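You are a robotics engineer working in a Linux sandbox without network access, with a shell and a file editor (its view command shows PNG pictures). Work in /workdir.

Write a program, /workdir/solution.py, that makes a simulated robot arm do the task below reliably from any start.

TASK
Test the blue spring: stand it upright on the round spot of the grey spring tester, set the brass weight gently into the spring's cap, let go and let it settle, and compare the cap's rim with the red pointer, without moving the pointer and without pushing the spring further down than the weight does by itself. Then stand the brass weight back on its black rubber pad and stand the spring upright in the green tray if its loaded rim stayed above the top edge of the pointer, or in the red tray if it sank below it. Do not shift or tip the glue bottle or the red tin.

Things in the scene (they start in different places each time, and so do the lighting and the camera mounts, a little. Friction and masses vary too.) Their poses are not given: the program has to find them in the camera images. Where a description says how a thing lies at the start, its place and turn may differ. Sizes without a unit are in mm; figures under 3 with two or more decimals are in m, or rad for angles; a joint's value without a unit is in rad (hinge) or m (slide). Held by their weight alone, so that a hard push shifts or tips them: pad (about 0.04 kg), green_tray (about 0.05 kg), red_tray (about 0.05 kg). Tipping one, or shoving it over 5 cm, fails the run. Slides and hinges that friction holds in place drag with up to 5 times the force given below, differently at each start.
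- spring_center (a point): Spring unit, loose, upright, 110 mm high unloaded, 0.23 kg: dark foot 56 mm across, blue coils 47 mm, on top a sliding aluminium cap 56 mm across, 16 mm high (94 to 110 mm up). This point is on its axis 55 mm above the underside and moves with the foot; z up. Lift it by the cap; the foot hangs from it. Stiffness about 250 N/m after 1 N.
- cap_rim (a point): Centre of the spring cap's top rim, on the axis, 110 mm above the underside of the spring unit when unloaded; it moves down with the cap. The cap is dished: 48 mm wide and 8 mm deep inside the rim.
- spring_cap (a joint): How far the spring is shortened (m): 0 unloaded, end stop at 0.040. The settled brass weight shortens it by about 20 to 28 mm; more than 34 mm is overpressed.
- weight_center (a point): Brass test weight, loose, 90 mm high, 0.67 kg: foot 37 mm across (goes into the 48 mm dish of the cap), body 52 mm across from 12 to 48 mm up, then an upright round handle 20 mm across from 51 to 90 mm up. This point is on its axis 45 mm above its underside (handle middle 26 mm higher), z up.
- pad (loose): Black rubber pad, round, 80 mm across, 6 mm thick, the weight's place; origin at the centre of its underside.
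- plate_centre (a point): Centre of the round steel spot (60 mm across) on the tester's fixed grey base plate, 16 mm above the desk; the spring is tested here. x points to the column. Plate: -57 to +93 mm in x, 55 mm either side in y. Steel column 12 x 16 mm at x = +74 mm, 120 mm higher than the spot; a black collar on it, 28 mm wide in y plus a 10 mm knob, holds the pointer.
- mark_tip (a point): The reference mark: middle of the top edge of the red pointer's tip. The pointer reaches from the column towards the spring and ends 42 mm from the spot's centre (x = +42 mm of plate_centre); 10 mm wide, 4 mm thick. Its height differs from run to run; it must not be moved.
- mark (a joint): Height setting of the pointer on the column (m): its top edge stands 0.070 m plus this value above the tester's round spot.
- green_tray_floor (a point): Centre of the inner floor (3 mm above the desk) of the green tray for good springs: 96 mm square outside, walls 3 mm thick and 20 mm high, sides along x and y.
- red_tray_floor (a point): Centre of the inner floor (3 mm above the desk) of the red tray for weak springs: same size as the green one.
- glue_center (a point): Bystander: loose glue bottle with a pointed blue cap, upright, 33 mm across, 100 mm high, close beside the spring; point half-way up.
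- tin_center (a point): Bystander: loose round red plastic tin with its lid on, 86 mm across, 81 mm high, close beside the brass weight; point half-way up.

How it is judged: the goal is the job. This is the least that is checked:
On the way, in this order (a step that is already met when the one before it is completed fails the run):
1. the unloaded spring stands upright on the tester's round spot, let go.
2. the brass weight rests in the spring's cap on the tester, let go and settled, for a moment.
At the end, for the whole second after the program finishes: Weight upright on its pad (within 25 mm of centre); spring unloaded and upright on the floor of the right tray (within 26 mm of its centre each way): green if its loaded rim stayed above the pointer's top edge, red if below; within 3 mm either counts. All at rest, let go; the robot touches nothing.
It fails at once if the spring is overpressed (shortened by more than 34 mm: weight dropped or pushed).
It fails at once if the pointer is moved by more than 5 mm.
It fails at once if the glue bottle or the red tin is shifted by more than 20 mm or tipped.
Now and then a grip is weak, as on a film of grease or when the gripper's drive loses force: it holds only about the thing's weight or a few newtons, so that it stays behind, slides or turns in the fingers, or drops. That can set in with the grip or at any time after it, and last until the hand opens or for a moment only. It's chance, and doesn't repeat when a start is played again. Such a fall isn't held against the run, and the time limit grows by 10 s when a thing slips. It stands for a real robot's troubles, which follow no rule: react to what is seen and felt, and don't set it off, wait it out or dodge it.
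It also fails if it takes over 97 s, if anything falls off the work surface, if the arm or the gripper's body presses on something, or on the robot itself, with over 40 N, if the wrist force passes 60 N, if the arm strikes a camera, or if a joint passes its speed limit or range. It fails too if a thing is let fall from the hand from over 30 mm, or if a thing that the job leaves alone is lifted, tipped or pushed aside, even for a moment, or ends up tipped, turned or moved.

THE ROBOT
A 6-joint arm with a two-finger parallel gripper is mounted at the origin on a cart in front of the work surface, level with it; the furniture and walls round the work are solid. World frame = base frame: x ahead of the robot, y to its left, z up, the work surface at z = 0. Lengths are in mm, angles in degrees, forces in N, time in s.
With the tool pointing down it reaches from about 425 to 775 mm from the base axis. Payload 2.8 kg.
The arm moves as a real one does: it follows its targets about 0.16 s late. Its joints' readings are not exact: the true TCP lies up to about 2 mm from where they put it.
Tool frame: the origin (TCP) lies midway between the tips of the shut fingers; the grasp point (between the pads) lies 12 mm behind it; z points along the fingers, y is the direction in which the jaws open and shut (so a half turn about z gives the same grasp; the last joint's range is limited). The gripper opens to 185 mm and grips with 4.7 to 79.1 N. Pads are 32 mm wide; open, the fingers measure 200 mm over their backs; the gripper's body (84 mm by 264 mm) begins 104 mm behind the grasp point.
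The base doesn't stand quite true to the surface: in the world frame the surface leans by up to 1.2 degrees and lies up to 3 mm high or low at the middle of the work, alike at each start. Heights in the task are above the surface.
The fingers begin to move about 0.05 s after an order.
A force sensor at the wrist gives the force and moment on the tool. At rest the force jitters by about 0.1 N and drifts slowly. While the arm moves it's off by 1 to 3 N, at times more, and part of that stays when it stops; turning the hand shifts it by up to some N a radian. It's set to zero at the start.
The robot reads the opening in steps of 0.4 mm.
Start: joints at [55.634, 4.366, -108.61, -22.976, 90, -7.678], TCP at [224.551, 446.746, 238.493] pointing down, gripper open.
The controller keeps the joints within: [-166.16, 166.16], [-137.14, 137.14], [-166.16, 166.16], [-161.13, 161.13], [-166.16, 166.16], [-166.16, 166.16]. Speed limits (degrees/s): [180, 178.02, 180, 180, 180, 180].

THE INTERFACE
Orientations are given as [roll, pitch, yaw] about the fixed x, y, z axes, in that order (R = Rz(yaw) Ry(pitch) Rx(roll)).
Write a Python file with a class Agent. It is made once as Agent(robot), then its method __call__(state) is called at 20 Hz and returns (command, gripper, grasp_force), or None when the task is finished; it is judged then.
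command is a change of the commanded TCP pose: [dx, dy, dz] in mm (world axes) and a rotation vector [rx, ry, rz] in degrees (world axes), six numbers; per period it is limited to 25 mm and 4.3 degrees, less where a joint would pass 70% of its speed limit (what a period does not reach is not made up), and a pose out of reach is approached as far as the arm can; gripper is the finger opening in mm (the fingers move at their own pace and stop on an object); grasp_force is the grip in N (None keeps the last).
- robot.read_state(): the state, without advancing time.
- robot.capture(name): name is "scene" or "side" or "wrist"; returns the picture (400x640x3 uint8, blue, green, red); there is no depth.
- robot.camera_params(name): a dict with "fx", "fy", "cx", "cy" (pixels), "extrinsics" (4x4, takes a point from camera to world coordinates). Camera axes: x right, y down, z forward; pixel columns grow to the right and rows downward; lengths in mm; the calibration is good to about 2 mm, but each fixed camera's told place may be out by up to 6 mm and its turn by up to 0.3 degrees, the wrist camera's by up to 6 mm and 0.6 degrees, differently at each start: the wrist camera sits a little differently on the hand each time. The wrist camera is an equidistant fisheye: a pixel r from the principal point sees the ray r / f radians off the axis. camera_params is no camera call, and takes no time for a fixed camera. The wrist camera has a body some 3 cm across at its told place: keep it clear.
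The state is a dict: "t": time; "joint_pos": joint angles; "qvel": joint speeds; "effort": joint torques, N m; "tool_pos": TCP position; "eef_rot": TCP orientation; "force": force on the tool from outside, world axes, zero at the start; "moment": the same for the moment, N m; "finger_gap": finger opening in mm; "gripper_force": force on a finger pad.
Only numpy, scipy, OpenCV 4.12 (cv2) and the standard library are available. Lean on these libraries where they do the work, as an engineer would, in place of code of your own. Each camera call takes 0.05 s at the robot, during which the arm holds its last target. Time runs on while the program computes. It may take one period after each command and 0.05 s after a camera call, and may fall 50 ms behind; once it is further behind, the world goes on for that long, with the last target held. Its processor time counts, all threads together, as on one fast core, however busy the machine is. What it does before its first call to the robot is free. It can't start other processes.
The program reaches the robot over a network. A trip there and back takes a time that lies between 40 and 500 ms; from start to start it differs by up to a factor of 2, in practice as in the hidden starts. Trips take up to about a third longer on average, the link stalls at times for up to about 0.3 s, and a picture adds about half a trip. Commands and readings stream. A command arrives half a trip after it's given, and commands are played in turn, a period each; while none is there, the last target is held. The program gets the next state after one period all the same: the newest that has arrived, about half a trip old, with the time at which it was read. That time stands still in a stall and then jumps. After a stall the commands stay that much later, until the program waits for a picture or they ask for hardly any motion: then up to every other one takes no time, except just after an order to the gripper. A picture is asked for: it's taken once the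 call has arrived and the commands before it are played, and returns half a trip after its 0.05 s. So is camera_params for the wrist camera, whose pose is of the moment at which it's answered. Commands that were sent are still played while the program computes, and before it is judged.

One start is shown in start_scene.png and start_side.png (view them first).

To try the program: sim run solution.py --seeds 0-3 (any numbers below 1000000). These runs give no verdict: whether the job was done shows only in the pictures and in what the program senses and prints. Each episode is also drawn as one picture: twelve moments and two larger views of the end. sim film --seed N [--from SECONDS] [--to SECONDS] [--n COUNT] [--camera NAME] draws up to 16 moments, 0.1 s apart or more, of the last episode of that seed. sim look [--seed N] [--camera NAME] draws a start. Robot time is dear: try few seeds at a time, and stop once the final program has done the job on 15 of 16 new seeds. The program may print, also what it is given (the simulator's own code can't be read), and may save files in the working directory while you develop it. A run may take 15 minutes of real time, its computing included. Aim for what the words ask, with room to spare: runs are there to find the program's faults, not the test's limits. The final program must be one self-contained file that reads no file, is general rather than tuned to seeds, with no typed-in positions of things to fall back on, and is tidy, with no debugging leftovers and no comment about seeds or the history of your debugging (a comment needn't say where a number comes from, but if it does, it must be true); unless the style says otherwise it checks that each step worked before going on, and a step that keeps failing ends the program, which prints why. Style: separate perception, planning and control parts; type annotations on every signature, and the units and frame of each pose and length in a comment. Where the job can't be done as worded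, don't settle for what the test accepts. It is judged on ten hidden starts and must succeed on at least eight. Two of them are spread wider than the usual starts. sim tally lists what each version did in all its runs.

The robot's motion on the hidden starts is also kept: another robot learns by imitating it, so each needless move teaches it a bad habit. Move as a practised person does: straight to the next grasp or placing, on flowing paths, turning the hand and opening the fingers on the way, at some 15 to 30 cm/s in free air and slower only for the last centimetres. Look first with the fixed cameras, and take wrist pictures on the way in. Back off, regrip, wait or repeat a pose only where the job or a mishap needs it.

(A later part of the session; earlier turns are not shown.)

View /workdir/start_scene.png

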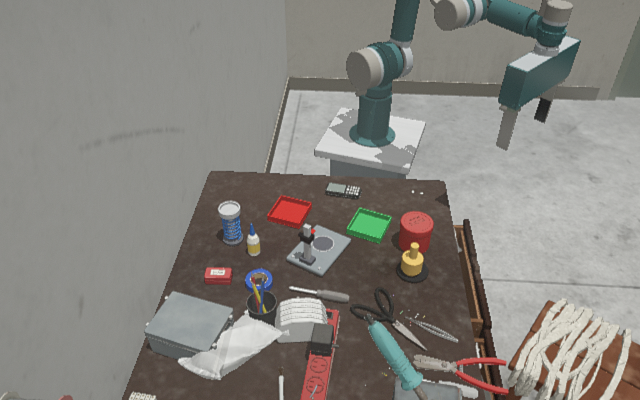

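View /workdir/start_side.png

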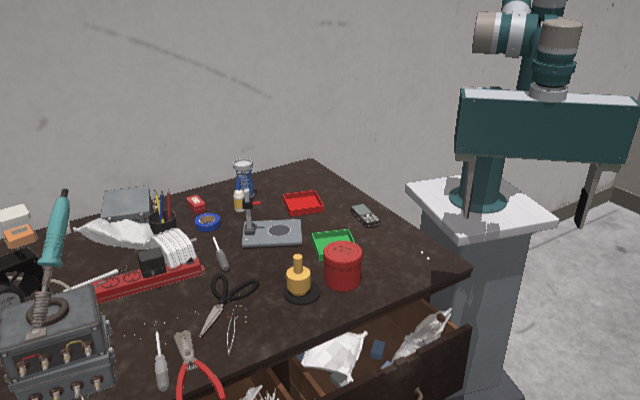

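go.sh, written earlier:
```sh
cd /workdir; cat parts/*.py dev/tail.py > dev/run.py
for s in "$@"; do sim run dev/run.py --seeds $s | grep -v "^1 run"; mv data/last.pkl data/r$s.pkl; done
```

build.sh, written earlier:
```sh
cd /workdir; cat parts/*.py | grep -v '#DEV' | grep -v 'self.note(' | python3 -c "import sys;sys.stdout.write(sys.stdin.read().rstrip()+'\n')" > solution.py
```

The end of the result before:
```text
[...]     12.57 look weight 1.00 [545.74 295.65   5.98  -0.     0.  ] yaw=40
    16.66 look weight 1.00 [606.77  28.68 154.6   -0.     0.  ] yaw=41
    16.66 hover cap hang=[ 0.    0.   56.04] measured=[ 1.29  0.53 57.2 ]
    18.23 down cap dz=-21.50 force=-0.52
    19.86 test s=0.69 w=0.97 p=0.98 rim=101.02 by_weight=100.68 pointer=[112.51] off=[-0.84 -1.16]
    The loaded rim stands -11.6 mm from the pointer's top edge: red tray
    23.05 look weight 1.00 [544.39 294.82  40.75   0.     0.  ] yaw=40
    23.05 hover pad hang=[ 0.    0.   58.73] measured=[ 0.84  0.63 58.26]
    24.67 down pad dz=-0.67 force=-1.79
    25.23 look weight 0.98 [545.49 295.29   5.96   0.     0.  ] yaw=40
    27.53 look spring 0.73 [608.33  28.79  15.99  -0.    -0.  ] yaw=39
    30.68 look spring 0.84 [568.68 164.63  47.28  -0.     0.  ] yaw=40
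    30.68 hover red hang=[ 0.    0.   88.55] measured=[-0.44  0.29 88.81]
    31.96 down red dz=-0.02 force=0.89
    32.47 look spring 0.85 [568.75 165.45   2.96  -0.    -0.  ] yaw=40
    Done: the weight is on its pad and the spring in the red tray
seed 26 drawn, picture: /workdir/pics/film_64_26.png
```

```bash
cd /workdir/dev; for a in "25 2 1 9" "26 2 66 4"; do set -- $a; echo "[$2,$3,$4,1]" > drop.json; bash go.sh $1 | grep -vE "desk|printed"; done; rm drop.json
```

```bash
cd /workdir; bash dev/build.sh; sed -n 326,690p solution.py
```

```bash
cd /workdir; sed -n 690,1045p solution.py; awk 'length>115{print FILENAME": "FNR": "length}' solution.py; wc solution.py
```

```text
seed 25: ran (36.54 s, 1.46 s of it while the program computed)
  peaks (forces smoothed over 0.04 s; joint_speed as a share of its limit): {'wrist_N': 9.92, 'joint_speed': 0.22}
    4.82 look spring 0.82 [ 576.69 -209.73   -0.02    0.      0.  ] yaw=64
    8.16 look spring 0.74 [549.44 -71.66  43.19  -0.     0.  ] yaw=49
    8.16 hover spot hang=[ 0.    0.   89.15] measured=[ 0.21  0.54 90.31]
    9.25 down spot dz=0.08 force=0.69
    9.83 look spring 0.74 [550.26 -70.52  15.9   -0.    -0.  ] yaw=49
    12.33 look weight 1.00 [504.1  256.64   5.96  -0.     0.  ] yaw=50
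    FORCED DROP 13.9667 [504.3  257.27  62.     0.88]
    16.76 look weight 1.00 [551.73 -69.29 134.08   0.    -0.  ] yaw=51
    16.8 s: the weight has slid in the fingers
    16.76 hover cap hang=[-0.98 -1.13 77.79] measured=[-0.98 -1.13 77.79]
    18.31 down cap dz=-23.73 force=-0.46
    19.98 test s=0.78 w=1.00 p=0.91 rim=101.04 by_weight=99.76 pointer=[86.02] off=[ 0.49 -0.63]
    The loaded rim stands +14.6 mm from the pointer's top edge: green tray
    24.18 look weight 1.00 [503.05 256.84  39.87   0.     0.  ] yaw=50
    24.18 hover pad hang=[ 0.    0.   55.73] measured=[ 0.04 -0.04 55.93]
    25.77 down pad dz=-0.85 force=-0.87
    26.37 look weight 1.00 [504.65 257.36   5.97   0.     0.  ] yaw=50
    28.86 look spring 0.60 [550.26 -70.73  16.02  -0.    -0.  ] yaw=34
    32.30 look spring 0.75 [443.66  67.64  46.98   0.     0.  ] yaw=34
    32.30 hover green hang=[ 0.    0.   88.25] measured=[-0.53  0.15 88.89]
    33.58 down green dz=0.61 force=0.41
    34.17 look spring 0.85 [443.94  67.94   3.05  -0.    -0.  ] yaw=34
    Done: the weight is on its pad and the spring in the green tray
seed 25 drawn, picture: /workdir/pics/film_65_25.png
seed 26: ran (38.46 s, 1.6 s of it while the program computed)
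  peaks (forces smoothed over 0.04 s; joint_speed as a share of its limit): {'wrist_N': 8.71, 'joint_speed': 0.25}
    4.87 look spring 0.87 [ 468.03 -275.19   -0.02    0.      0.  ] yaw=72
    8.96 look spring 0.83 [605.29  29.4   43.48  -0.     0.  ] yaw=40
    8.96 hover spot hang=[ 0.    0.   89.22] measured=[ 0.4   0.53 89.9 ]
    10.00 down spot dz=0.25 force=-0.48
    10.52 look spring 0.81 [607.95  30.85  15.96   0.    -0.  ] yaw=40
    12.72 look weight 1.00 [545.61 295.49   5.99  -0.     0.  ] yaw=40
    15.0 s: the weight slipped out of the fingers
    15.91 look weight 1.00 [543.95 296.72   5.99  -0.     0.  ] yaw=40
    20.00 look weight 1.00 [607.58  30.45 154.72   0.     0.  ] yaw=41
    20.00 hover cap hang=[ 0.    0.   56.02] measured=[ 0.54 -0.04 56.98]
    21.73 down cap dz=-22.07 force=-0.56
    23.36 test s=0.71 w=0.99 p=0.98 rim=101.28 by_weight=100.86 pointer=[112.77] off=[-0.21 -0.5 ]
    The loaded rim stands -11.6 mm from the pointer's top edge: red tray
    26.56 look weight 1.00 [544.   294.71  39.72   0.    -0.  ] yaw=40
    26.56 hover pad hang=[ 0.    0.   57.71] measured=[ 0.57  0.3  57.85]
    28.27 down pad dz=-0.82 force=-1.14
    28.83 look weight 0.98 [546.3  295.68   5.99   0.     0.  ] yaw=40
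    31.15 look spring 0.75 [608.15  30.69  16.01  -0.    -0.  ] yaw=40
    34.32 look spring 0.85 [568.53 164.7   47.25  -0.     0.  ] yaw=40
    34.32 hover red hang=[ 0.    0.   88.66] measured=[-0.51  0.15 88.76]
    35.59 down red dz=-0.05 force=0.55
    36.10 look spring 0.85 [568.55 165.52   3.    -0.    -0.  ] yaw=40
    Done: the weight is on its pad and the spring in the red tray
seed 26 drawn, picture: /workdir/pics/film_66_26.png
```

```text
        return apply(self.thing_to_desk(name), np.array([0.0, 0.0, height]))

    def thing_to_desk(self, thing: str, mean: Array | None = None) -> Array:
        """Transform from a thing's frame to the desk frame."""
        mean = self.mean if mean is None else mean
        x, y, z, yaw, tilt = mean[self.blocks["tester" if thing == "pointer" else thing]]
        if thing == "pointer":
            z = mean[self.blocks["pointer"]][0]
        return transform((x, y, z), (0, 0, yaw)) @ transform((0, 0, 0), (0, tilt, 0))

    def desk_to_world(self, mean: Array | None = None) -> Array:
        """Desk-to-world transform; the desk leans about a point in the middle of the reach."""
        lean_x, lean_y, height = (self.mean if mean is None else mean)[self.blocks["desk"]]
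        matrix = transform((0, 0, height), (lean_x, lean_y, 0))
        middle = np.array([600.0, 0.0, 0.0])
        matrix[:3, 3] += middle - matrix[:3, :3] @ middle
        return matrix

    def desk_to_arm(self) -> Array:
        """Transform from the desk frame to the world frame as the joints read it."""
        return transform(-self["arm"][:3]) @ self.desk_to_world()

    def thing_to_camera(self, thing: str, picture: Picture, mean: Array | None = None) -> Array:
        """Transform into a picture's camera frame from that of a thing, the "desk" or the "hand"."""
        mean = self.mean if mean is None else mean
        error = mean[self.blocks[picture.camera]]
        camera = picture.mount @ transform(error[:3], error[3:])
        arm = mean[self.blocks["arm"]]
        tool = transform(arm[:3], arm[3:]) @ picture.tool
        tool[:3, 3] = picture.tool[:3, 3] + arm[:3]
        if picture.camera == "wrist":
            camera = tool @ camera
        if thing == "hand":
            return np.linalg.solve(camera, tool)
        to_camera = np.linalg.solve(camera, self.desk_to_world(mean))
        return to_camera if thing == "desk" else to_camera @ self.thing_to_desk(thing, mean)

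    def project(self, thing: str, picture: Picture, points: Array, mean: Array | None = None) -> Array:
        """Pixels of points given in a thing's frame (mm)."""
        return picture.pixels(apply(self.thing_to_camera(thing, picture, mean), points))

    def visible_edges(self, picture: Picture, things: Iterable[str]) -> list[EdgeSet]:
        """The edges of `things` that lie in the picture and that nothing known hides."""
        shapes = {name: SHAPES[name] for name in sorted(self.known)} | {"hand": hand_shape(picture.gap)}
        to_camera = {name: self.thing_to_camera(name, picture) for name in shapes}
        from_camera = {name: np.linalg.inv(matrix) for name, matrix in to_camera.items()}
        found = [(name, part, *part.outline(from_camera[name][:3, 3]))
                 for name in things for part in shapes[name] if part.edges]
        seen_from = np.concatenate([apply(to_camera[name], points) for name, _, points, _, _ in found])
        counts = [len(item[2]) for item in found]
        owner = np.repeat([item[0] for item in found], counts)
        tints = np.repeat([item[1].tint for item in found], counts)
        pixels = picture.pixels(seen_from)
        size = picture.image.shape[1::-1]
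        visible = ((pixels > 4) & (pixels < np.subtract(size, 5))).all(1)
        for name, parts in shapes.items():
            local, eye = apply(from_camera[name], seen_from), from_camera[name][:3, 3]
            rays = (local - eye) / np.linalg.norm(local - eye, axis=1)[:, None]
            for part in parts:
                centre = np.r_[part.corners.mean(0), (part.bottom + part.top) / 2]
                radius = np.linalg.norm(np.r_[part.corners[0], part.top] - centre) + 3
                near = np.linalg.norm(np.cross(rays, centre - eye), axis=1) < radius
                for test, margin in ((owner == name, -0.7), (owner != name, 1.5)):
                    test = np.flatnonzero(test & near & visible)
                    if len(test):
                        visible[test] = ~part.hides(local[test], eye, margin)
                test = np.flatnonzero((owner == name) & (tints == part.tint) & near & visible)
                if len(test):  # an edge with the same colour behind it does not show
                    visible[test] = ~part.hides(local[test], local[test] + 300 * rays[test], -0.7)
        points, directions, outward = (np.concatenate([item[i] for item in found]) for i in (2, 3, 4))
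        sets = []
        for name in things:
            mine = visible & (owner == name)
            if mine.sum() >= 6:
                along, out = (picture.pixels(apply(to_camera[name], points[mine] + 0.1 * v[mine]))
                              - pixels[mine] for v in (directions, outward))
                normals = along[:, ::-1] * (1, -1) / (np.linalg.norm(along, axis=1)[:, None] + 1e-12)
                normals *= np.sign((normals * out).sum(1))[:, None]
                sets.append(EdgeSet(picture, name, points[mine], normals, tints[mine]))
        return sets

    def jacobian(self, edges: EdgeSet) -> Array:
        """How far (pixels) each edge point moves along its normal per unit of each unknown."""
        picture, thing = edges.picture, edges.thing
        names = [picture.camera]
        if thing != "hand":
            names += ["desk", thing] + ["tester"] * (thing == "pointer") + ["arm"] * (picture.camera == "wrist")
        base = self.project(thing, picture, edges.points)
        result = np.zeros((len(base), len(self.mean)))
        for index in np.concatenate([self.blocks[name] for name in names]):
            nudged = self.mean.copy()
            nudged[index] += 1e-4
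            moved = self.project(thing, picture, edges.points, nudged) - base
            result[:, index] = (moved * edges.normals).sum(1) / 1e-4
        return result

    def snap(self, picture: Picture, thing: str, shifts: Array) -> None:
        """Restart a thing at the one of `shifts` (n, 3; desk axes, mm) where its outline fits best."""
        for edges in self.visible_edges(picture, [thing]):
            points = apply(self.thing_to_desk(thing), edges.points) + shifts[:, None]
            pixels = self.project("desk", picture, points)
            inner, outer = (sample(picture, pixels + side * edges.normals, edges.tints[None])[1]
                            for side in (-1.2, 1.2))
            best = shifts[(inner - outer).clip(-0.05, 0.2).sum(1).argmax()]
            self.put(thing, self[thing] + np.r_[best, 0, 0], [2.5, 2.5, *self.spread(thing)[2:]])

    def arm_moved(self, tcp: Array) -> None:
        """Forget part of the arm's error, the more the further the TCP (world, mm) has gone."""
        distance = 0.0 if self.last_tcp is None else np.linalg.norm(tcp - self.last_tcp)
        self.last_tcp = tcp
        keep, block = np.exp(-distance / 800), self.blocks["arm"]
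        self.mean[block] *= keep
        self.covariance[block] *= keep
        self.covariance[:, block] *= keep
        self.covariance[block, block] += (1 - keep ** 2) * ARM_ERROR ** 2

    def update(self, pictures: Sequence[Picture], things: Iterable[str]) -> dict[str, float]:
        """Fit `things` to the pictures; returns the share of each one's visible edge that matched."""
        things = list(things)
        for picture in pictures:
            if picture.camera == "wrist":
                self.arm_moved(picture.tool[:3, 3])
        prior, prior_information = self.mean.copy(), np.linalg.inv(self.covariance)
        size = len(prior)
        for doubt, shrinks in ((1.0, (1.0, 0.7, 0.45, 0.25, 0.1)), (0.1, (1.0, 0.3, 0.0))):
            sets = [edges for picture in pictures for edges in self.visible_edges(
                picture, [name for name in things if name != "hand" or picture.camera == "wrist"])]
            if not sets:
                return dict.fromkeys(things, 0.0)
            jacobians = [self.jacobian(edges) for edges in sets]
            spreads = [doubt * np.sqrt(((j @ self.covariance) * j).sum(1)) for j in jacobians]
            # Each outline may also be shifted or swollen as a whole by shading and blur.
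            biases = block_diag(*[np.c_[edges.normals, np.ones(len(edges.points))] for edges in sets])
            jacobian = np.c_[np.concatenate(jacobians), EDGE_BIAS * biases]
            start = block_diag(prior_information, np.eye(biases.shape[1]))
            for shrink in shrinks:
                reaches = [1.2 + 1.5 * shrink * spread for spread in spreads]
                distance, trust = np.concatenate(
                    [find_edges(edges, self.project(edges.thing, edges.picture, edges.points), reach)
                     for edges, reach in zip(sets, reaches)], axis=1)
                scale = 0.5 * np.concatenate(reaches)
                pull = start[:, :size] @ (prior - self.mean)
                miss = distance
                for _ in range(3):
                    weighted = jacobian.T * (trust / (1 + (miss / scale) ** 2) / (0.5 + scale ** 2))
                    information = start + weighted @ jacobian
                    step = np.linalg.solve(information, weighted @ distance + pull)
                    miss = distance - jacobian @ step
                self.mean += step[:size]
        self.covariance = np.linalg.inv(information)[:size, :size]
        matched = (np.abs(miss) < 1.0) & (trust > 0.3)
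        owner = np.concatenate([[edges.thing] * len(edges.points) for edges in sets])
        return {name: float(matched[owner == name].sum() / max((owner == name).sum(), 10))
                for name in things}


# ======================================================================================
# Perception: first search with the fixed cameras
# ======================================================================================

CELL = 3.0  # mm, grid on which things are searched for
GRID = np.stack(np.meshgrid(np.arange(150, 830, CELL), np.arange(-520, 520, CELL), indexing="ij"), -1)
KERNEL = np.stack(np.meshgrid(*[np.arange(-43, 44) * CELL] * 2, indexing="ij"), -1)
COLLAR_DROP = 9.5  # mm; seen from above, the collar hides the column's axis this far below the pointer
WALL_GAP = 25.0  # mm from the desk's right-hand edge to the wall behind it

Guess = tuple[Sequence[float], Sequence[float]]  # a thing's block of the estimate, and its spreads
Slice = tuple[str, float, float]  # a level disc through a thing: colour, height and radius (mm)
SLICES: dict[str, tuple[Slice, ...]] = {
    "tin": (("red", 5, 41), ("red", 40, 41), ("red", 78, 43)),
    "weight": (("brass", 16, 26), ("brass", 46, 26), ("brass", 69, 10), ("brass", 87, 10)),
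    "spring": (("blue", 25, 23), ("blue", 55, 23), ("blue", 75, 23), ("pale", 98, 28), ("pale", 108, 28)),
    "glue": (("brass", 15, 16), ("brass", 32, 16), ("pale", 58, 14), ("blue", 80, 5)),
}
# For a thing on its side: a slice through its axis, and how far that is from its underside (mm).
LYING: dict[str, tuple[Slice, float]] = {"weight": (("brass", 26, 24), 30), "spring": (("blue", 28, 30), 55)}


def ramp(value: Array, low: float, high: float) -> Array:
    """0 at `low`, 1 at `high`, clipped."""
    return np.clip((value - low) / (high - low), 0, 1)


def footprint(x: tuple[float, float], half_width: float, yaw: float) -> Array:
    """Grid kernel of a rectangle (mm) turned by `yaw`."""
    along, across = KERNEL @ (np.cos(yaw), np.sin(yaw)), KERNEL @ (-np.sin(yaw), np.cos(yaw))
    return ((along >= x[0]) & (along <= x[1]) & (np.abs(across) <= half_width)).astype(np.float32)


def disc(radius: float) -> Array:
    """Grid kernel of a disc (mm)."""
    return (np.linalg.norm(KERNEL, axis=2) <= radius).astype(np.float32)


class Survey:
    """Searches the desk for things by laying the fixed cameras' colour masks over level slices."""

    def __init__(self, scene: Scene, pictures: Sequence[Picture]) -> None:
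        self.scene, self.pictures = scene, pictures
        radius = np.linalg.norm(GRID, axis=2)
        self.region = (radius > 300) & (radius < 790) & (GRID[..., 0] > 250)
        self.masks = []
        for picture in pictures:
            image = picture.image
            blue, red = image[..., 0], image[..., 2]
            desk = np.median(self.flatten(picture, blue, 0)[self.region & (np.abs(GRID[..., 1]) < 300)])
            self.masks.append({
                "red": ramp(tint_of(image, "red"), 0.3, 0.45),
                "green": ramp(tint_of(image, "green"), 0.15, 0.3),
                "blue": ramp(tint_of(image, "blue"), 0.2, 0.4),
                "brass": ramp(tint_of(image, "brass"), 0.2, 0.35),
                "pale": ramp(blue / desk, 1.4, 1.9) * ramp(np.abs(blue - red) / (blue + red + 1), 0.2, 0.12)})

    def flatten(self, picture: Picture, image: Array, height: float) -> Array:
        """A picture-sized image resampled on the grid at a height (mm) above the desk."""
        cells = np.array([[0, 0], [0, -1], [-1, -1], [-1, 0]]) % GRID.shape[:2]
        corners = np.c_[GRID[cells[:, 0], cells[:, 1]], np.full(4, height)]
        warp = cv2.getPerspectiveTransform(np.float32(self.scene.project("desk", picture, corners)),
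                                           np.float32(cells[:, ::-1]))
        return cv2.warpPerspective(image, warp, GRID.shape[1::-1])

    def layer(self, colour: str, height: float) -> Array:
        """The cameras' mean mask of a colour on the grid at a height (mm) above the desk."""
        return np.mean([self.flatten(picture, masks[colour], height)
                        for picture, masks in zip(self.pictures, self.masks)], 0)

    def peak(self, score: Array) -> tuple[float, Array]:
        """The best score in the search region and its place (desk frame, mm)."""
        score = cv2.GaussianBlur(score, (0, 0), 1.5) * self.region
        cell = np.unravel_index(score.argmax(), score.shape)
        return float(score[cell]), GRID[cell]

    def wall(self) -> tuple[Array, float]:
        """The wall on the robot's right: normal (into it) and offset in the desk frame (mm)."""
        pale = self.layer("pale", 0).astype(np.float32)
        best = (0.0, np.zeros(2), 0.0)
        offsets, along = np.arange(300, 700, CELL), np.arange(250, 700, 2 * CELL)
        for angle in np.radians(np.arange(-30, 30.1, 1.0)):
            normal, tangent = np.array([np.sin(angle), -np.cos(angle)]), np.array([np.cos(angle), np.sin(angle)])
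            cells = (offsets[:, None, None] * normal + along[:, None] * tangent - GRID[0, 0]) / CELL
            profile = cv2.remap(pale, np.float32(cells[..., ::-1]), None, cv2.INTER_LINEAR).mean(1)
            rise = profile[4:] - profile[:-4]
            if rise.max() > best[0]:
                best = (rise.max(), normal, offsets[rise.argmax() + 2])
        if best[0] < 0.25:
            raise TaskError("cannot see where the desk meets the wall")
        self.region &= GRID @ best[1] < best[2]
        return best[1], best[2] + WALL_GAP

    def round_thing(self, slices: Sequence[Slice], base: float) -> tuple[float, Array]:
        """Score (0 to 1) and place (desk frame, mm) of a stack of slices `base` mm above the desk."""
        score = np.ones(GRID.shape[:2], np.float32)
        for colour, height, radius in slices:
            size = 2 * round(radius / CELL) + 1
            kernel = cv2.getStructuringElement(cv2.MORPH_ELLIPSE, (size, size)).astype(np.float32)
            score *= cv2.filter2D(self.layer(colour, base + height), -1, kernel / kernel.sum()).clip(0) + 0.05
        return self.peak(score ** (1 / len(slices)))

    def rule_out(self, name: str, colour: str) -> None:
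        """Mark the pixels of a thing already found as saying little about a colour."""
        for picture, masks in zip(self.pictures, self.masks):
            for part in SHAPES[name]:
                corners = np.array([[*xy, z] for xy in part.corners * 1.05 for z in (part.bottom, part.top)])
                hull = cv2.convexHull(np.int32(self.scene.project(name, picture, corners).round()))
                cv2.fillConvexPoly(masks[colour], hull, 0.3)

    def flat(self, colour: str, height: float, x: tuple[float, float], half_width: float,
             yaws: Array, hole: float = 0.0) -> tuple[float, Array, float]:
        """Score, place (desk frame, mm) and yaw of a level rectangle (mm) with a dark round hole."""
        layer = self.layer(colour, height)
        results = []
        for yaw in yaws:
            inside = footprint(x, half_width, yaw)
            border = footprint((x[0] - 16, x[1] + 16), half_width + 16, yaw) - inside
            kernel = inside / inside.sum() - 0.6 * border / border.sum()
            if hole:
                kernel -= 0.3 * (disc(hole) / disc(hole).sum() - inside / inside.sum())
            results.append((*self.peak(cv2.filter2D(layer, -1, kernel)), yaw))
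        return max(results, key=lambda result: result[0])

    def pointer_height(self) -> float:
        """Height of the pointer (mm above the desk), from the black collar on the pale column."""
        heights = np.arange(30.0, 137.0)
        column = np.array([[[74 + x, y, z] for x in (-2, 2) for y in (-2, 2)] for z in heights])
        darkness = np.zeros(len(heights))
        for picture in self.pictures:
            pixels = np.float32(self.scene.project("tester", picture, column))
            darkness += tint_of(cv2.remap(picture.image, pixels, None, cv2.INTER_LINEAR), "dark").mean(1)
        band = gaussian_filter1d(darkness, 6.0)
        return float(heights[np.where(heights > 60, band, -np.inf).argmax()] + COLLAR_DROP)

def differ(first: Picture, second: Picture) -> bool:
    """Whether something has moved between two pictures of one fixed camera."""
    gain = np.median(first.image) / np.median(second.image)
    change = cv2.GaussianBlur(first.image - gain * second.image, (0, 0), 1.0)
    return bool((np.abs(change).max(2) > 20).sum() > 12)


def guesses(survey: Survey, name: str) -> Iterator[list[Guess]]:
    """Groups of starting values for a thing that has gone astray, the likeliest group first."""
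    bases = (2.0, SPOT_HEIGHT, 94.0 if name == "weight" else -8.0)  # the last: weight in the cap
    upright = [5, 5, 5, 1e-3, 1e-3]
    yield [([*survey.scene[name][:3], 0, 0], upright)] + [
        ([*survey.round_thing(SLICES[name], base)[1], base, 0, 0], upright) for base in bases]
    middle, along = LYING[name]
    yaws = np.radians(np.arange(0, 360, 30))
    headings = np.c_[np.cos(yaws), np.sin(yaws)]
    standing_at = survey.round_thing(SLICES[name], 6.0)[1]
    for attempt in range(2):
        place = survey.round_thing([middle], 4.0)[1]
        yield [([*(place - along * heading), middle[1] + 4, yaw, np.pi / 2], [8, 8, 6, 0.2, 0.08])
               for yaw, heading in zip(yaws, headings)]
        if attempt == 0:
            yield [([*(standing_at - 15 * heading), 6, yaw, 0.25], [6, 6, 5, 0.4, 0.12])
                   for yaw, heading in zip(yaws[::2], headings[::2])]
        survey.region &= np.linalg.norm(GRID - place, axis=2) > 70


def find_again(first: Survey, pictures: Sequence[Picture], name: str) -> None:
    """Find a thing standing, lying or leaning; the first two pictures are the fixed cameras'.

    What had the thing's colour in the `first` survey, and was not the thing, is ignored.
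    """
    scene, colour = first.scene, LYING[name][0][0]
    survey = Survey(scene, pictures[:2])
    survey.region = first.region.copy()
    for masks, before in zip(survey.masks, first.masks):
        masks[colour] *= cv2.dilate(before[colour], np.ones((3, 3))) < 0.5
    best_match, best = 0.0, None
    for group in guesses(survey, name):
        for value, spread in group:
            trial = copy.deepcopy(scene)
            trial.put(name, value, spread)
            match = trial.update(pictures, [name])[name]
            if match > best_match:
                best_match, best = match, (trial[name], spread)
        if best_match > 0.65:
            break
    if best_match < MATCH:
        raise TaskError(f"cannot find the {name}")
    scene.put(name, *best)
    scene.update(pictures, [name])


def survey_desk(scene: Scene, pictures: Sequence[Picture]) -> Survey:
    """Find every thing in the fixed cameras' pictures and enter it in the scene estimate."""
    survey = Survey(scene, pictures)
    survey.wall()
    scores = {}
    for name, base, colour in (("tin", 0.0, "red"), ("weight", PAD_HEIGHT, "brass"),
                               ("spring", 0.0, "pale"), ("glue", 0.0, "pale")):
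        scores[name], place = survey.round_thing(SLICES[name], base)
        scene.stand(name, [*place, base], 7, 0.2)
        survey.rule_out(name, colour)
    for name in ("green", "red"):
        scores[name], place, yaw = survey.flat(name, 10, (-50, 50), 50, np.radians(np.arange(-45, 45, 9)))
        scene.put(name, [*place, 0, yaw, 0], [7, 7, 0.2, 0.1, 1e-4])
    scores["tester"], place, yaw = survey.flat("pale", 14, (-57, 93), 55, np.radians(np.arange(-90, 91, 6)), 28)
    scene.put("tester", [*place, 0, yaw, 0], [7, 7, 0.1, 0.07, 1e-4])
    missing = [name for name, score in scores.items() if score < 0.25]
    if missing:
        raise TaskError(f"cannot find: {', '.join(missing)}")
    scene.update(pictures, sorted(scene.known))
    scene.put("pointer", [survey.pointer_height()], [2.0])
    scene.update(pictures, ["pointer"])
```

```text
    scene.update(pictures, ["pointer"])
    survey.rule_out("spring", "blue")
    return survey


# ======================================================================================
# Planning
# ======================================================================================

PERIOD = 0.05  # s
FREE_SPEED = 270.0  # mm/s with an empty hand
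CARRY_SPEED = 220.0  # mm/s with a load
LEAD_SPEED = 120.0  # mm/s straight up or down, next to a thing
TURN_SPEED = np.radians(65)  # rad/s
INNER_REACH = 425.0  # mm from the base axis
OUTER_REACH = 770.0  # mm from the base axis
WALL_MARGIN = 32.0  # mm kept between the gripper's body and the wall
DRAGS = level_shifts(70.0, 10.0)  # mm by which a lying thing may be dragged to clear ground
PINCH_ROOM = 14.0  # mm by which the fingers open wider than a lying thing
PINCH_DEPTH = 8.0  # mm by which the TCP reaches below the axis of a lying thing


@dataclass(frozen=True)
class Grip:
    """How a thing is held."""

    width: float  # mm across, where it is gripped
    opening: float  # mm, to take it and to let it go
    force: float  # N
    tcp_height: float  # mm from its underside up to the TCP
    height: float  # mm, of the whole thing
    radius: float  # mm, of the whole thing
    load: float  # N, its nominal weight
    touch_speed: float  # mm/s at which it meets a support
    pinch_height: float  # mm from its underside to where it is pinched to be stood up again
    press: float  # mm by which its foot is pressed on the desk meanwhile
    rims: tuple[tuple[float, float], ...]  # the edges it tips over: height and radius, mm


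GRIPS = {
    "spring": Grip(56, 80, 20, 88, SPRING_HEIGHT, 28, 2.26, 12, 102, 4, ((0, 28),)),
    "weight": Grip(20, 48, 25, 56, WEIGHT_HEIGHT, 26, 6.57, 6, 80, -1, ((0, 18.5), (12, 26))),
}


def obstacles(scene: Scene, without: Sequence[str] = ()) -> Array:
    """Upright cylinders round the things: rows of x, y, radius, top (desk frame, mm)."""
    covers = {  # thing frame: x, y, radius, top
        "spring": [(0, 0, 28, SPRING_HEIGHT + max(SPOT_HEIGHT - scene["spring"][2], 0))],
        "weight": [(0, 0, 26, 51), (0, 0, 10, WEIGHT_HEIGHT)],
        "tin": [(0, 0, 43, 81)],
        "glue": [(0, 0, 17, 72), (0, 0, 7, 100)],
        "green": [(0, 0, 66, 20)],
        "red": [(0, 0, 66, 20)],
        "tester": [(18, 0, 90, SPOT_HEIGHT), (74, 0, 11, 136), (74, -4, 22, scene["pointer"][0] + 7),
                   (52, 0, 11, scene["pointer"][0])],
    }
    rows = []
    for name, cylinders in covers.items():
        if name not in without:
            if scene.lies(name):
                grip = GRIPS[name]
                rows += [[*scene.on_axis(name, along)[:2], grip.radius + 5, scene[name][2] + grip.radius]
                         for along in np.linspace(15, grip.height - 15, 3)]
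                continue
            for x, y, radius, top in cylinders:
                centre = apply(scene.thing_to_desk(name), np.array([x, y, top], float))
                rows.append([centre[0], centre[1], radius, centre[2]])
    return np.array(rows)


def finger_clearance(poses: Array, gap: float, cylinders: Array) -> Array:
    """Level distance (mm) from the fingers, open by `gap` mm, to each cylinder, for each pose."""
    offset = cylinders[:, :2] - poses[:, None, :2]
    cos, sin = np.cos(poses[:, 3:]), np.sin(poses[:, 3:])
    across = np.abs(offset[..., 0] * cos + offset[..., 1] * sin) - 16
    along = np.abs(np.abs(offset[..., 1] * cos - offset[..., 0] * sin) - gap / 2 - 5) - 5
    return np.hypot(across.clip(0), along.clip(0)) - cylinders[:, 2]


def least_clearance(poses: Array, gap: float, cylinders: Array) -> Array:
    """For each pose, the least `finger_clearance` (mm) of the cylinders that top the fingertips."""
    taller = cylinders[:, 3] > poses[:, 2:3] + 3
    return np.where(taller, finger_clearance(poses, gap, cylinders), np.inf).min(1)


class Planner:
    """Chooses the hand's yaw and its paths; poses are in the desk frame (mm, rad)."""

    def __init__(self, scene: Scene, wall: tuple[Array, float]) -> None:
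        self.scene = scene
        self.wall_normal, self.wall_offset = wall
        # With this yaw the jaws run along the wall and the wrist camera is on the far side.
        self.wall_yaw = float(np.arctan2(-self.wall_normal[1], -self.wall_normal[0]))

    def wall_turn(self, places: Array) -> Array:
        """How far (rad) the hand may turn from `wall_yaw` at places (..., 2; mm) and clear the wall."""
        room = self.wall_offset - places @ self.wall_normal - WALL_MARGIN
        share = room / np.hypot(132, 42)
        return np.where(share < 1, (np.arcsin(share.clip(0, 1)) - np.arctan2(42, 132)).clip(0), np.pi)

    def yaw_range(self, tcp: Array) -> tuple[float, float]:
        """The yaws (rad) that the wall and the last joint's range allow at a TCP place (mm)."""
        turn, bearing = float(self.wall_turn(tcp[:2])), float(np.arctan2(tcp[1], tcp[0]))
        return max(self.wall_yaw - turn, bearing - 1.9), min(self.wall_yaw + turn, bearing + 2.5)

    def choose_yaw(self, tcp: Array, thing: str, near: Sequence[float]) -> float:
        """The yaw at a TCP place (mm) that turns least from the yaws `near` and clears all round."""
        yaws = np.linspace(*self.yaw_range(tcp), 140)
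        cylinders = obstacles(self.scene, ("spring", "weight") if thing == "weight" else (thing,))
        poses = np.c_[np.tile(tcp - (0, 0, 15), (len(yaws), 1)), yaws]
        clearance = least_clearance(poses, GRIPS[thing].opening, cylinders)
        cost = sum(np.abs(yaws - yaw) / (rank + 1) for rank, yaw in enumerate(near))
        cost += 0.12 * (18 - clearance).clip(0) + (7 - clearance).clip(0)
        return float(yaws[cost.argmin()])

    def righting_arc(self, thing: str, yaw_now: float) -> Array:
        """Hand poses that pinch a lying thing near its top, drag it clear and tip it on to its foot."""
        grip = GRIPS[thing]
        pinch = self.scene.on_axis(thing, grip.pinch_height)
        axis = self.scene.thing_to_desk(thing)[:3, 2]
        heading = np.arctan2(axis[1], axis[0])
        angles = np.linspace(np.arcsin(axis[2]), np.pi / 2, 30)
        heights = np.max([(grip.pinch_height - along) * np.sin(angles) + radius * np.cos(angles)
                          for along, radius in grip.rims], 0)
        back = cumulative_trapezoid(heights, angles, initial=0)
        tcps = pinch + np.c_[-back * np.cos(heading), -back * np.sin(heading), heights - heights[0]]
        tcps[:, 2] -= PINCH_DEPTH + np.linspace(0, grip.press, len(tcps))
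        low, high = np.array([self.yaw_range(tcp) for tcp in tcps]).T
        yaws = heading + np.pi * np.arange(-2, 3)
        allowed = yaws.clip(low.max(), high.min())
        best = (10 * np.abs(allowed - yaws) + np.abs(allowed - yaw_now)).argmin()
        arc = np.c_[tcps, np.full(len(tcps), allowed[best])]
        cylinders = obstacles(self.scene, (thing,))
        opening = grip.width + PINCH_ROOM
        if abs(allowed[best] - yaws[best]) > 0.5 or least_clearance(arc[:1], opening, cylinders)[0] < 1:
            raise TaskError(f"there is no room for the hand where the {thing} lies")
        dragged = arc[2:] + np.c_[DRAGS, np.zeros(len(DRAGS))][:, None]
        fingers = least_clearance(dragged.reshape(-1, 4), opening, cylinders).reshape(len(DRAGS), -1).min(1)
        raised = cylinders[cylinders[:, 3] > self.scene[thing][2] - grip.radius + 6]
        foot = (np.linalg.norm(dragged[:, -1:, :2] - raised[:, :2], axis=2) - raised[:, 2]).min(1)
        cost = np.linalg.norm(DRAGS, axis=1) + 2 * (DRAGS[:, :2] @ self.wall_normal).clip(0)
        cost += 5 * (grip.radius - foot).clip(0) + 10 * (8 - fingers).clip(0)
        return np.r_[arc[:3:2], dragged[cost.argmin()]]

    def route(self, start: Array, goal: Array, rise: float, gap: float, load: str | None) -> Array:
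        """Poses, one per period, that rise by `rise` mm and then go round or over all in the way."""
        cylinders = obstacles(self.scene, (load,) if load else ())
        share = np.linspace(0, 1, 61)
        chord = goal[:2] - start[:2]
        sideways = np.array([-chord[1], chord[0]]) / (np.linalg.norm(chord) + 1e-9)
        inner = min(INNER_REACH, np.linalg.norm(start[:2]), np.linalg.norm(goal[:2]))
        best_cost, best = np.inf, None
        for bulge in (0, 25, -25, 50, -50, 80, -80, 110, -110):
            poses = start + share[:, None] * (goal - start)
            poses[:, :2] += bulge * 4 * (share * (1 - share))[:, None] * sideways
            turn = self.wall_turn(poses[1:-1, :2]) + 0.03
            poses[1:-1, 3] = poses[1:-1, 3].clip(self.wall_yaw - turn, self.wall_yaw + turn)
            floor = np.where(finger_clearance(poses, gap, cylinders) < 14, cylinders[:, 3] + 22, 0).max(1)
            if load:
                grip = GRIPS[load]
                apart = np.linalg.norm(cylinders[:, :2] - poses[:, None, :2], axis=2) - cylinders[:, 2]
                margin = np.minimum(22, np.maximum(apart[[0, -1]].min(0) - grip.radius - 5, 5))
                below = np.where(apart < grip.radius + margin, cylinders[:, 3], 0).max(1)
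                floor = np.maximum(floor, below + grip.tcp_height + 28)
            floor[0], floor[-1] = max(floor[0], start[2] + rise), max(floor[-1], goal[2])
            poses[:, 2] = upper_hull(share, floor)
            poses = np.r_[[start], poses, [goal]]
            steps = np.diff(poses[:, :3], axis=0)
            radius = np.linalg.norm(poses[:, :2], axis=1)
            past_wall = (poses[:, :2] @ self.wall_normal).max() - max(
                self.wall_offset - 100, start[:2] @ self.wall_normal, goal[:2] @ self.wall_normal)
            cost = np.linalg.norm(steps, axis=1).sum() + (0.8 if load else 0.2) * np.abs(steps[:, 2]).sum()
            cost += 20 * (max(inner - radius.min(), 0) + max(radius.max() - OUTER_REACH, 0) + max(past_wall, 0))
            if cost < best_cost:
                best_cost, best = cost, poses
        speeds = np.full(len(best) - 1, CARRY_SPEED if load else FREE_SPEED)
        speeds[[0, -1]] = LEAD_SPEED
        return timed(best, speeds, 0.25)


def upper_hull(x: Array, y: Array) -> Array:
    """The lowest concave curve on or above the points, at the same ascending x."""
    points = np.c_[np.r_[x, x[0], x[-1]], np.r_[y, [y.min() - 1] * 2]]
    keep = np.sort([i for i in ConvexHull(points).vertices if i < len(x)])
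    return np.interp(x, x[keep], y[keep])


def timed(poses: Array, speeds: Array | float, blend: float) -> Array:
    """Poses, one per period, along a polyline at `speeds` (mm/s), corners blended over `blend` s."""
    steps = np.diff(poses, axis=0)
    durations = np.maximum(np.linalg.norm(steps[:, :3], axis=1) / speeds, np.abs(steps[:, 3]) / TURN_SPEED)
    times = np.r_[0, np.cumsum(durations + 1e-6)]
    width = round(blend / PERIOD)
    ticks = np.arange(-2 * width, np.ceil(times[-1] / PERIOD) + 2 * width + 1) * PERIOD
    window = np.bartlett(2 * width + 1)
    return np.stack([np.convolve(np.interp(ticks, times, column), window / window.sum(), "valid")
                     for column in poses.T], 1)[2:-1]


# ======================================================================================
# Control
# ======================================================================================

Script = Generator[Order, None, Any]
SPRING_RATE = 0.25  # N/mm
USUAL_SAG = 24.0  # mm by which the weight shortens the spring
DEEPEST_SAG = 27.0  # mm, beyond which the weight is never lowered
FINGERS_DOWN = Rotation.from_euler("x", np.pi)


class Mishap(Exception):
    """Something went wrong with the thing in hand; the text says what."""


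class Hand:
    """Streams TCP poses (desk frame, mm, rad) and gripper orders, and watches the grip."""

    def __init__(self, robot: Any, scene: Scene, state: State) -> None:
        self.robot, self.scene = robot, scene
        self.states: deque[State] = deque([state], maxlen=8)
        self.sent = tool_transform(state)  # commanded tool-to-world transform
        self.opening = float(state["finger_gap"])  # mm, commanded
        self.grip_force = 20.0  # N
        self.held: Grip | None = None
        self.lens: dict[str, Any] = {}  # the wrist camera's
        self.mount: Array | None = None  # told wrist-camera-to-tool transform

    def sense(self, state: State) -> None:
        """Take in a state, unless it is a repeat."""
        if state["t"] > self.state["t"]:
            self.states.append(state)

    @property
    def state(self) -> State:
        """The newest state."""
        return self.states[-1]

    def lift_force(self, count: int) -> float:
        """Upward force on the tool (N), averaged over the last states."""
        return float(np.mean([state["force"][2] for state in list(self.states)[-count:]]))

    def pose_of(self, tool: Array) -> Array:
        """Pose in the desk frame of a tool-to-world transform."""
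        local = np.linalg.solve(self.scene.desk_to_arm(), tool)
        return np.r_[local[:3, 3], (np.arctan2(local[1, 0], local[0, 0]) + 2.4) % (2 * np.pi) - 2.4]

    @property
    def target(self) -> Array:
        """The commanded pose."""
        return self.pose_of(self.sent)

    @property
    def pose(self) -> Array:
        """The pose as read."""
        return self.pose_of(tool_transform(self.state))

    def step(self, pose: Array | None = None) -> Script:
        """One period: command a pose, or hold the last one."""
        command = np.zeros(6)
        if pose is not None:
            facing = Rotation.from_euler("z", pose[3]) * FINGERS_DOWN
            wanted = self.scene.desk_to_arm() @ transform(pose[:3], facing.as_rotvec())
            turn = Rotation.from_matrix(wanted[:3, :3] @ self.sent[:3, :3].T).as_rotvec()
            turn[:2] = turn[:2].clip(-0.001, 0.001)  # leans in gently when the desk's lean is revised
            command = np.r_[wanted[:3, 3] - self.sent[:3, 3], np.degrees(turn)]
            wanted[:3, :3] = Rotation.from_rotvec(turn).as_matrix() @ self.sent[:3, :3]
            self.sent = wanted
        yield command.tolist(), self.opening, self.grip_force
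        if self.held and self.state["finger_gap"] < self.held.width - 6:
            self.held = None
            raise Mishap("slipped out of the fingers")

    def follow(self, poses: Array, opening: float | None = None) -> Script:
        """Play poses, one per period; an opening (mm) is taken up a third of the way along."""
        for index, pose in enumerate(poses):
            if opening is not None and index >= len(poses) // 3:
                self.opening = opening
            yield from self.step(pose)

    def feel_along(self, poses: Array, limit: float) -> Script:
        """Play poses, but give way and give up if the force changes by more than `limit` N."""
        free = self.state["force"]
        for pose in poses:
            yield from self.step(pose)
            if np.linalg.norm(self.state["force"] - free) > limit:
                for back in np.linspace(self.target, self.pose + (0, 0, 2, 0), 4)[1:]:
                    yield from self.step(back)
                raise Mishap("could not be handled: the hand struck something")
        yield from self.settle(2.0)

    def reach_down(self, goal: Array, speed: float) -> Script:
        """Line up over the pose `goal` and sink to it at `speed` mm/s."""
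        lined_up = np.r_[goal[:2], max(self.target[2] - 12, goal[2]), goal[3]]
        yield from self.feel_along(timed(np.array([self.target, lined_up, goal]), speed, 0.2), 9.0)

    def rise(self, distance: float) -> Script:
        """Move straight up by so many mm."""
        yield from self.follow(timed(np.array([self.target, self.target + (0, 0, distance, 0)]), LEAD_SPEED, 0.2))

    def stop_sinking(self) -> Script:
        """Take back the part of a descent that the arm has not made yet."""
        height = self.pose[2]
        while self.target[2] < height - 0.5:
            yield from self.step(self.target + (0, 0, min(height - self.target[2], 10.0), 0))

    def wait(self, seconds: float) -> Script:
        """Hold still."""
        for _ in range(round(seconds / PERIOD)):
            yield from self.step()

    def settle(self, within: float) -> Script:
        """Hold until the TCP is within so many mm of its target, or only creeps close to it."""
        began = self.state["t"]
        while (distance := np.linalg.norm(self.state["tool_pos"] - self.sent[:3, 3])) > within:
            before = self.states[-2]
            speed = np.linalg.norm(self.state["tool_pos"] - before["tool_pos"]) / (self.state["t"] - before["t"])
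            if distance < 2.5 * within and speed < 15:
                return
            if self.state["t"] - began > 2.0:
                self.sent = tool_transform(self.state)
                return
            yield from self.step()

    def capture(self, camera: str) -> Picture:
        """Take a picture, with the hand's pose half-way between the readings before and after."""
        before = self.state
        image = self.robot.capture(camera).astype(np.float32)
        self.sense(self.robot.read_state())
        tool = tool_transform(self.state)
        tool[:3, 3] = (before["tool_pos"] + self.state["tool_pos"]) / 2
        if camera != "wrist":
            lens = self.robot.camera_params(camera)
            return Picture(camera, image, lens, np.array(lens["extrinsics"]), tool, self.state["finger_gap"])
        if self.mount is None:
            self.lens = self.robot.camera_params(camera)
            self.mount = np.linalg.solve(tool, self.lens["extrinsics"])
        return Picture(camera, image, self.lens, self.mount, tool, self.state["finger_gap"])

    def close(self, grip: Grip) -> Script:
        """Shut the fingers on a thing; returns the upward force (N) read just before they touched."""
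        self.opening, self.grip_force = 0.0, grip.force
        began, empty = self.state["t"], 0.0
        while self.state["t"] - began < 2.0:
            if self.state["finger_gap"] > grip.width + 5:
                empty = self.lift_force(4)
            yield from self.step()
            gaps = [state["finger_gap"] for state in list(self.states)[-2:]]
            if gaps[-1] < grip.width + 3 and np.ptp(gaps) < 0.5:
                break
        if abs(self.state["finger_gap"] - grip.width) > 4:
            raise Mishap("was not gripped")
        self.held = grip
        self.sent = tool_transform(self.state)  # the arm is at rest here, so it is where it was sent
        return empty

solution.py: 1238: 118
solution.py: 1240: 117
 1337  8356 69514 solution.py
```

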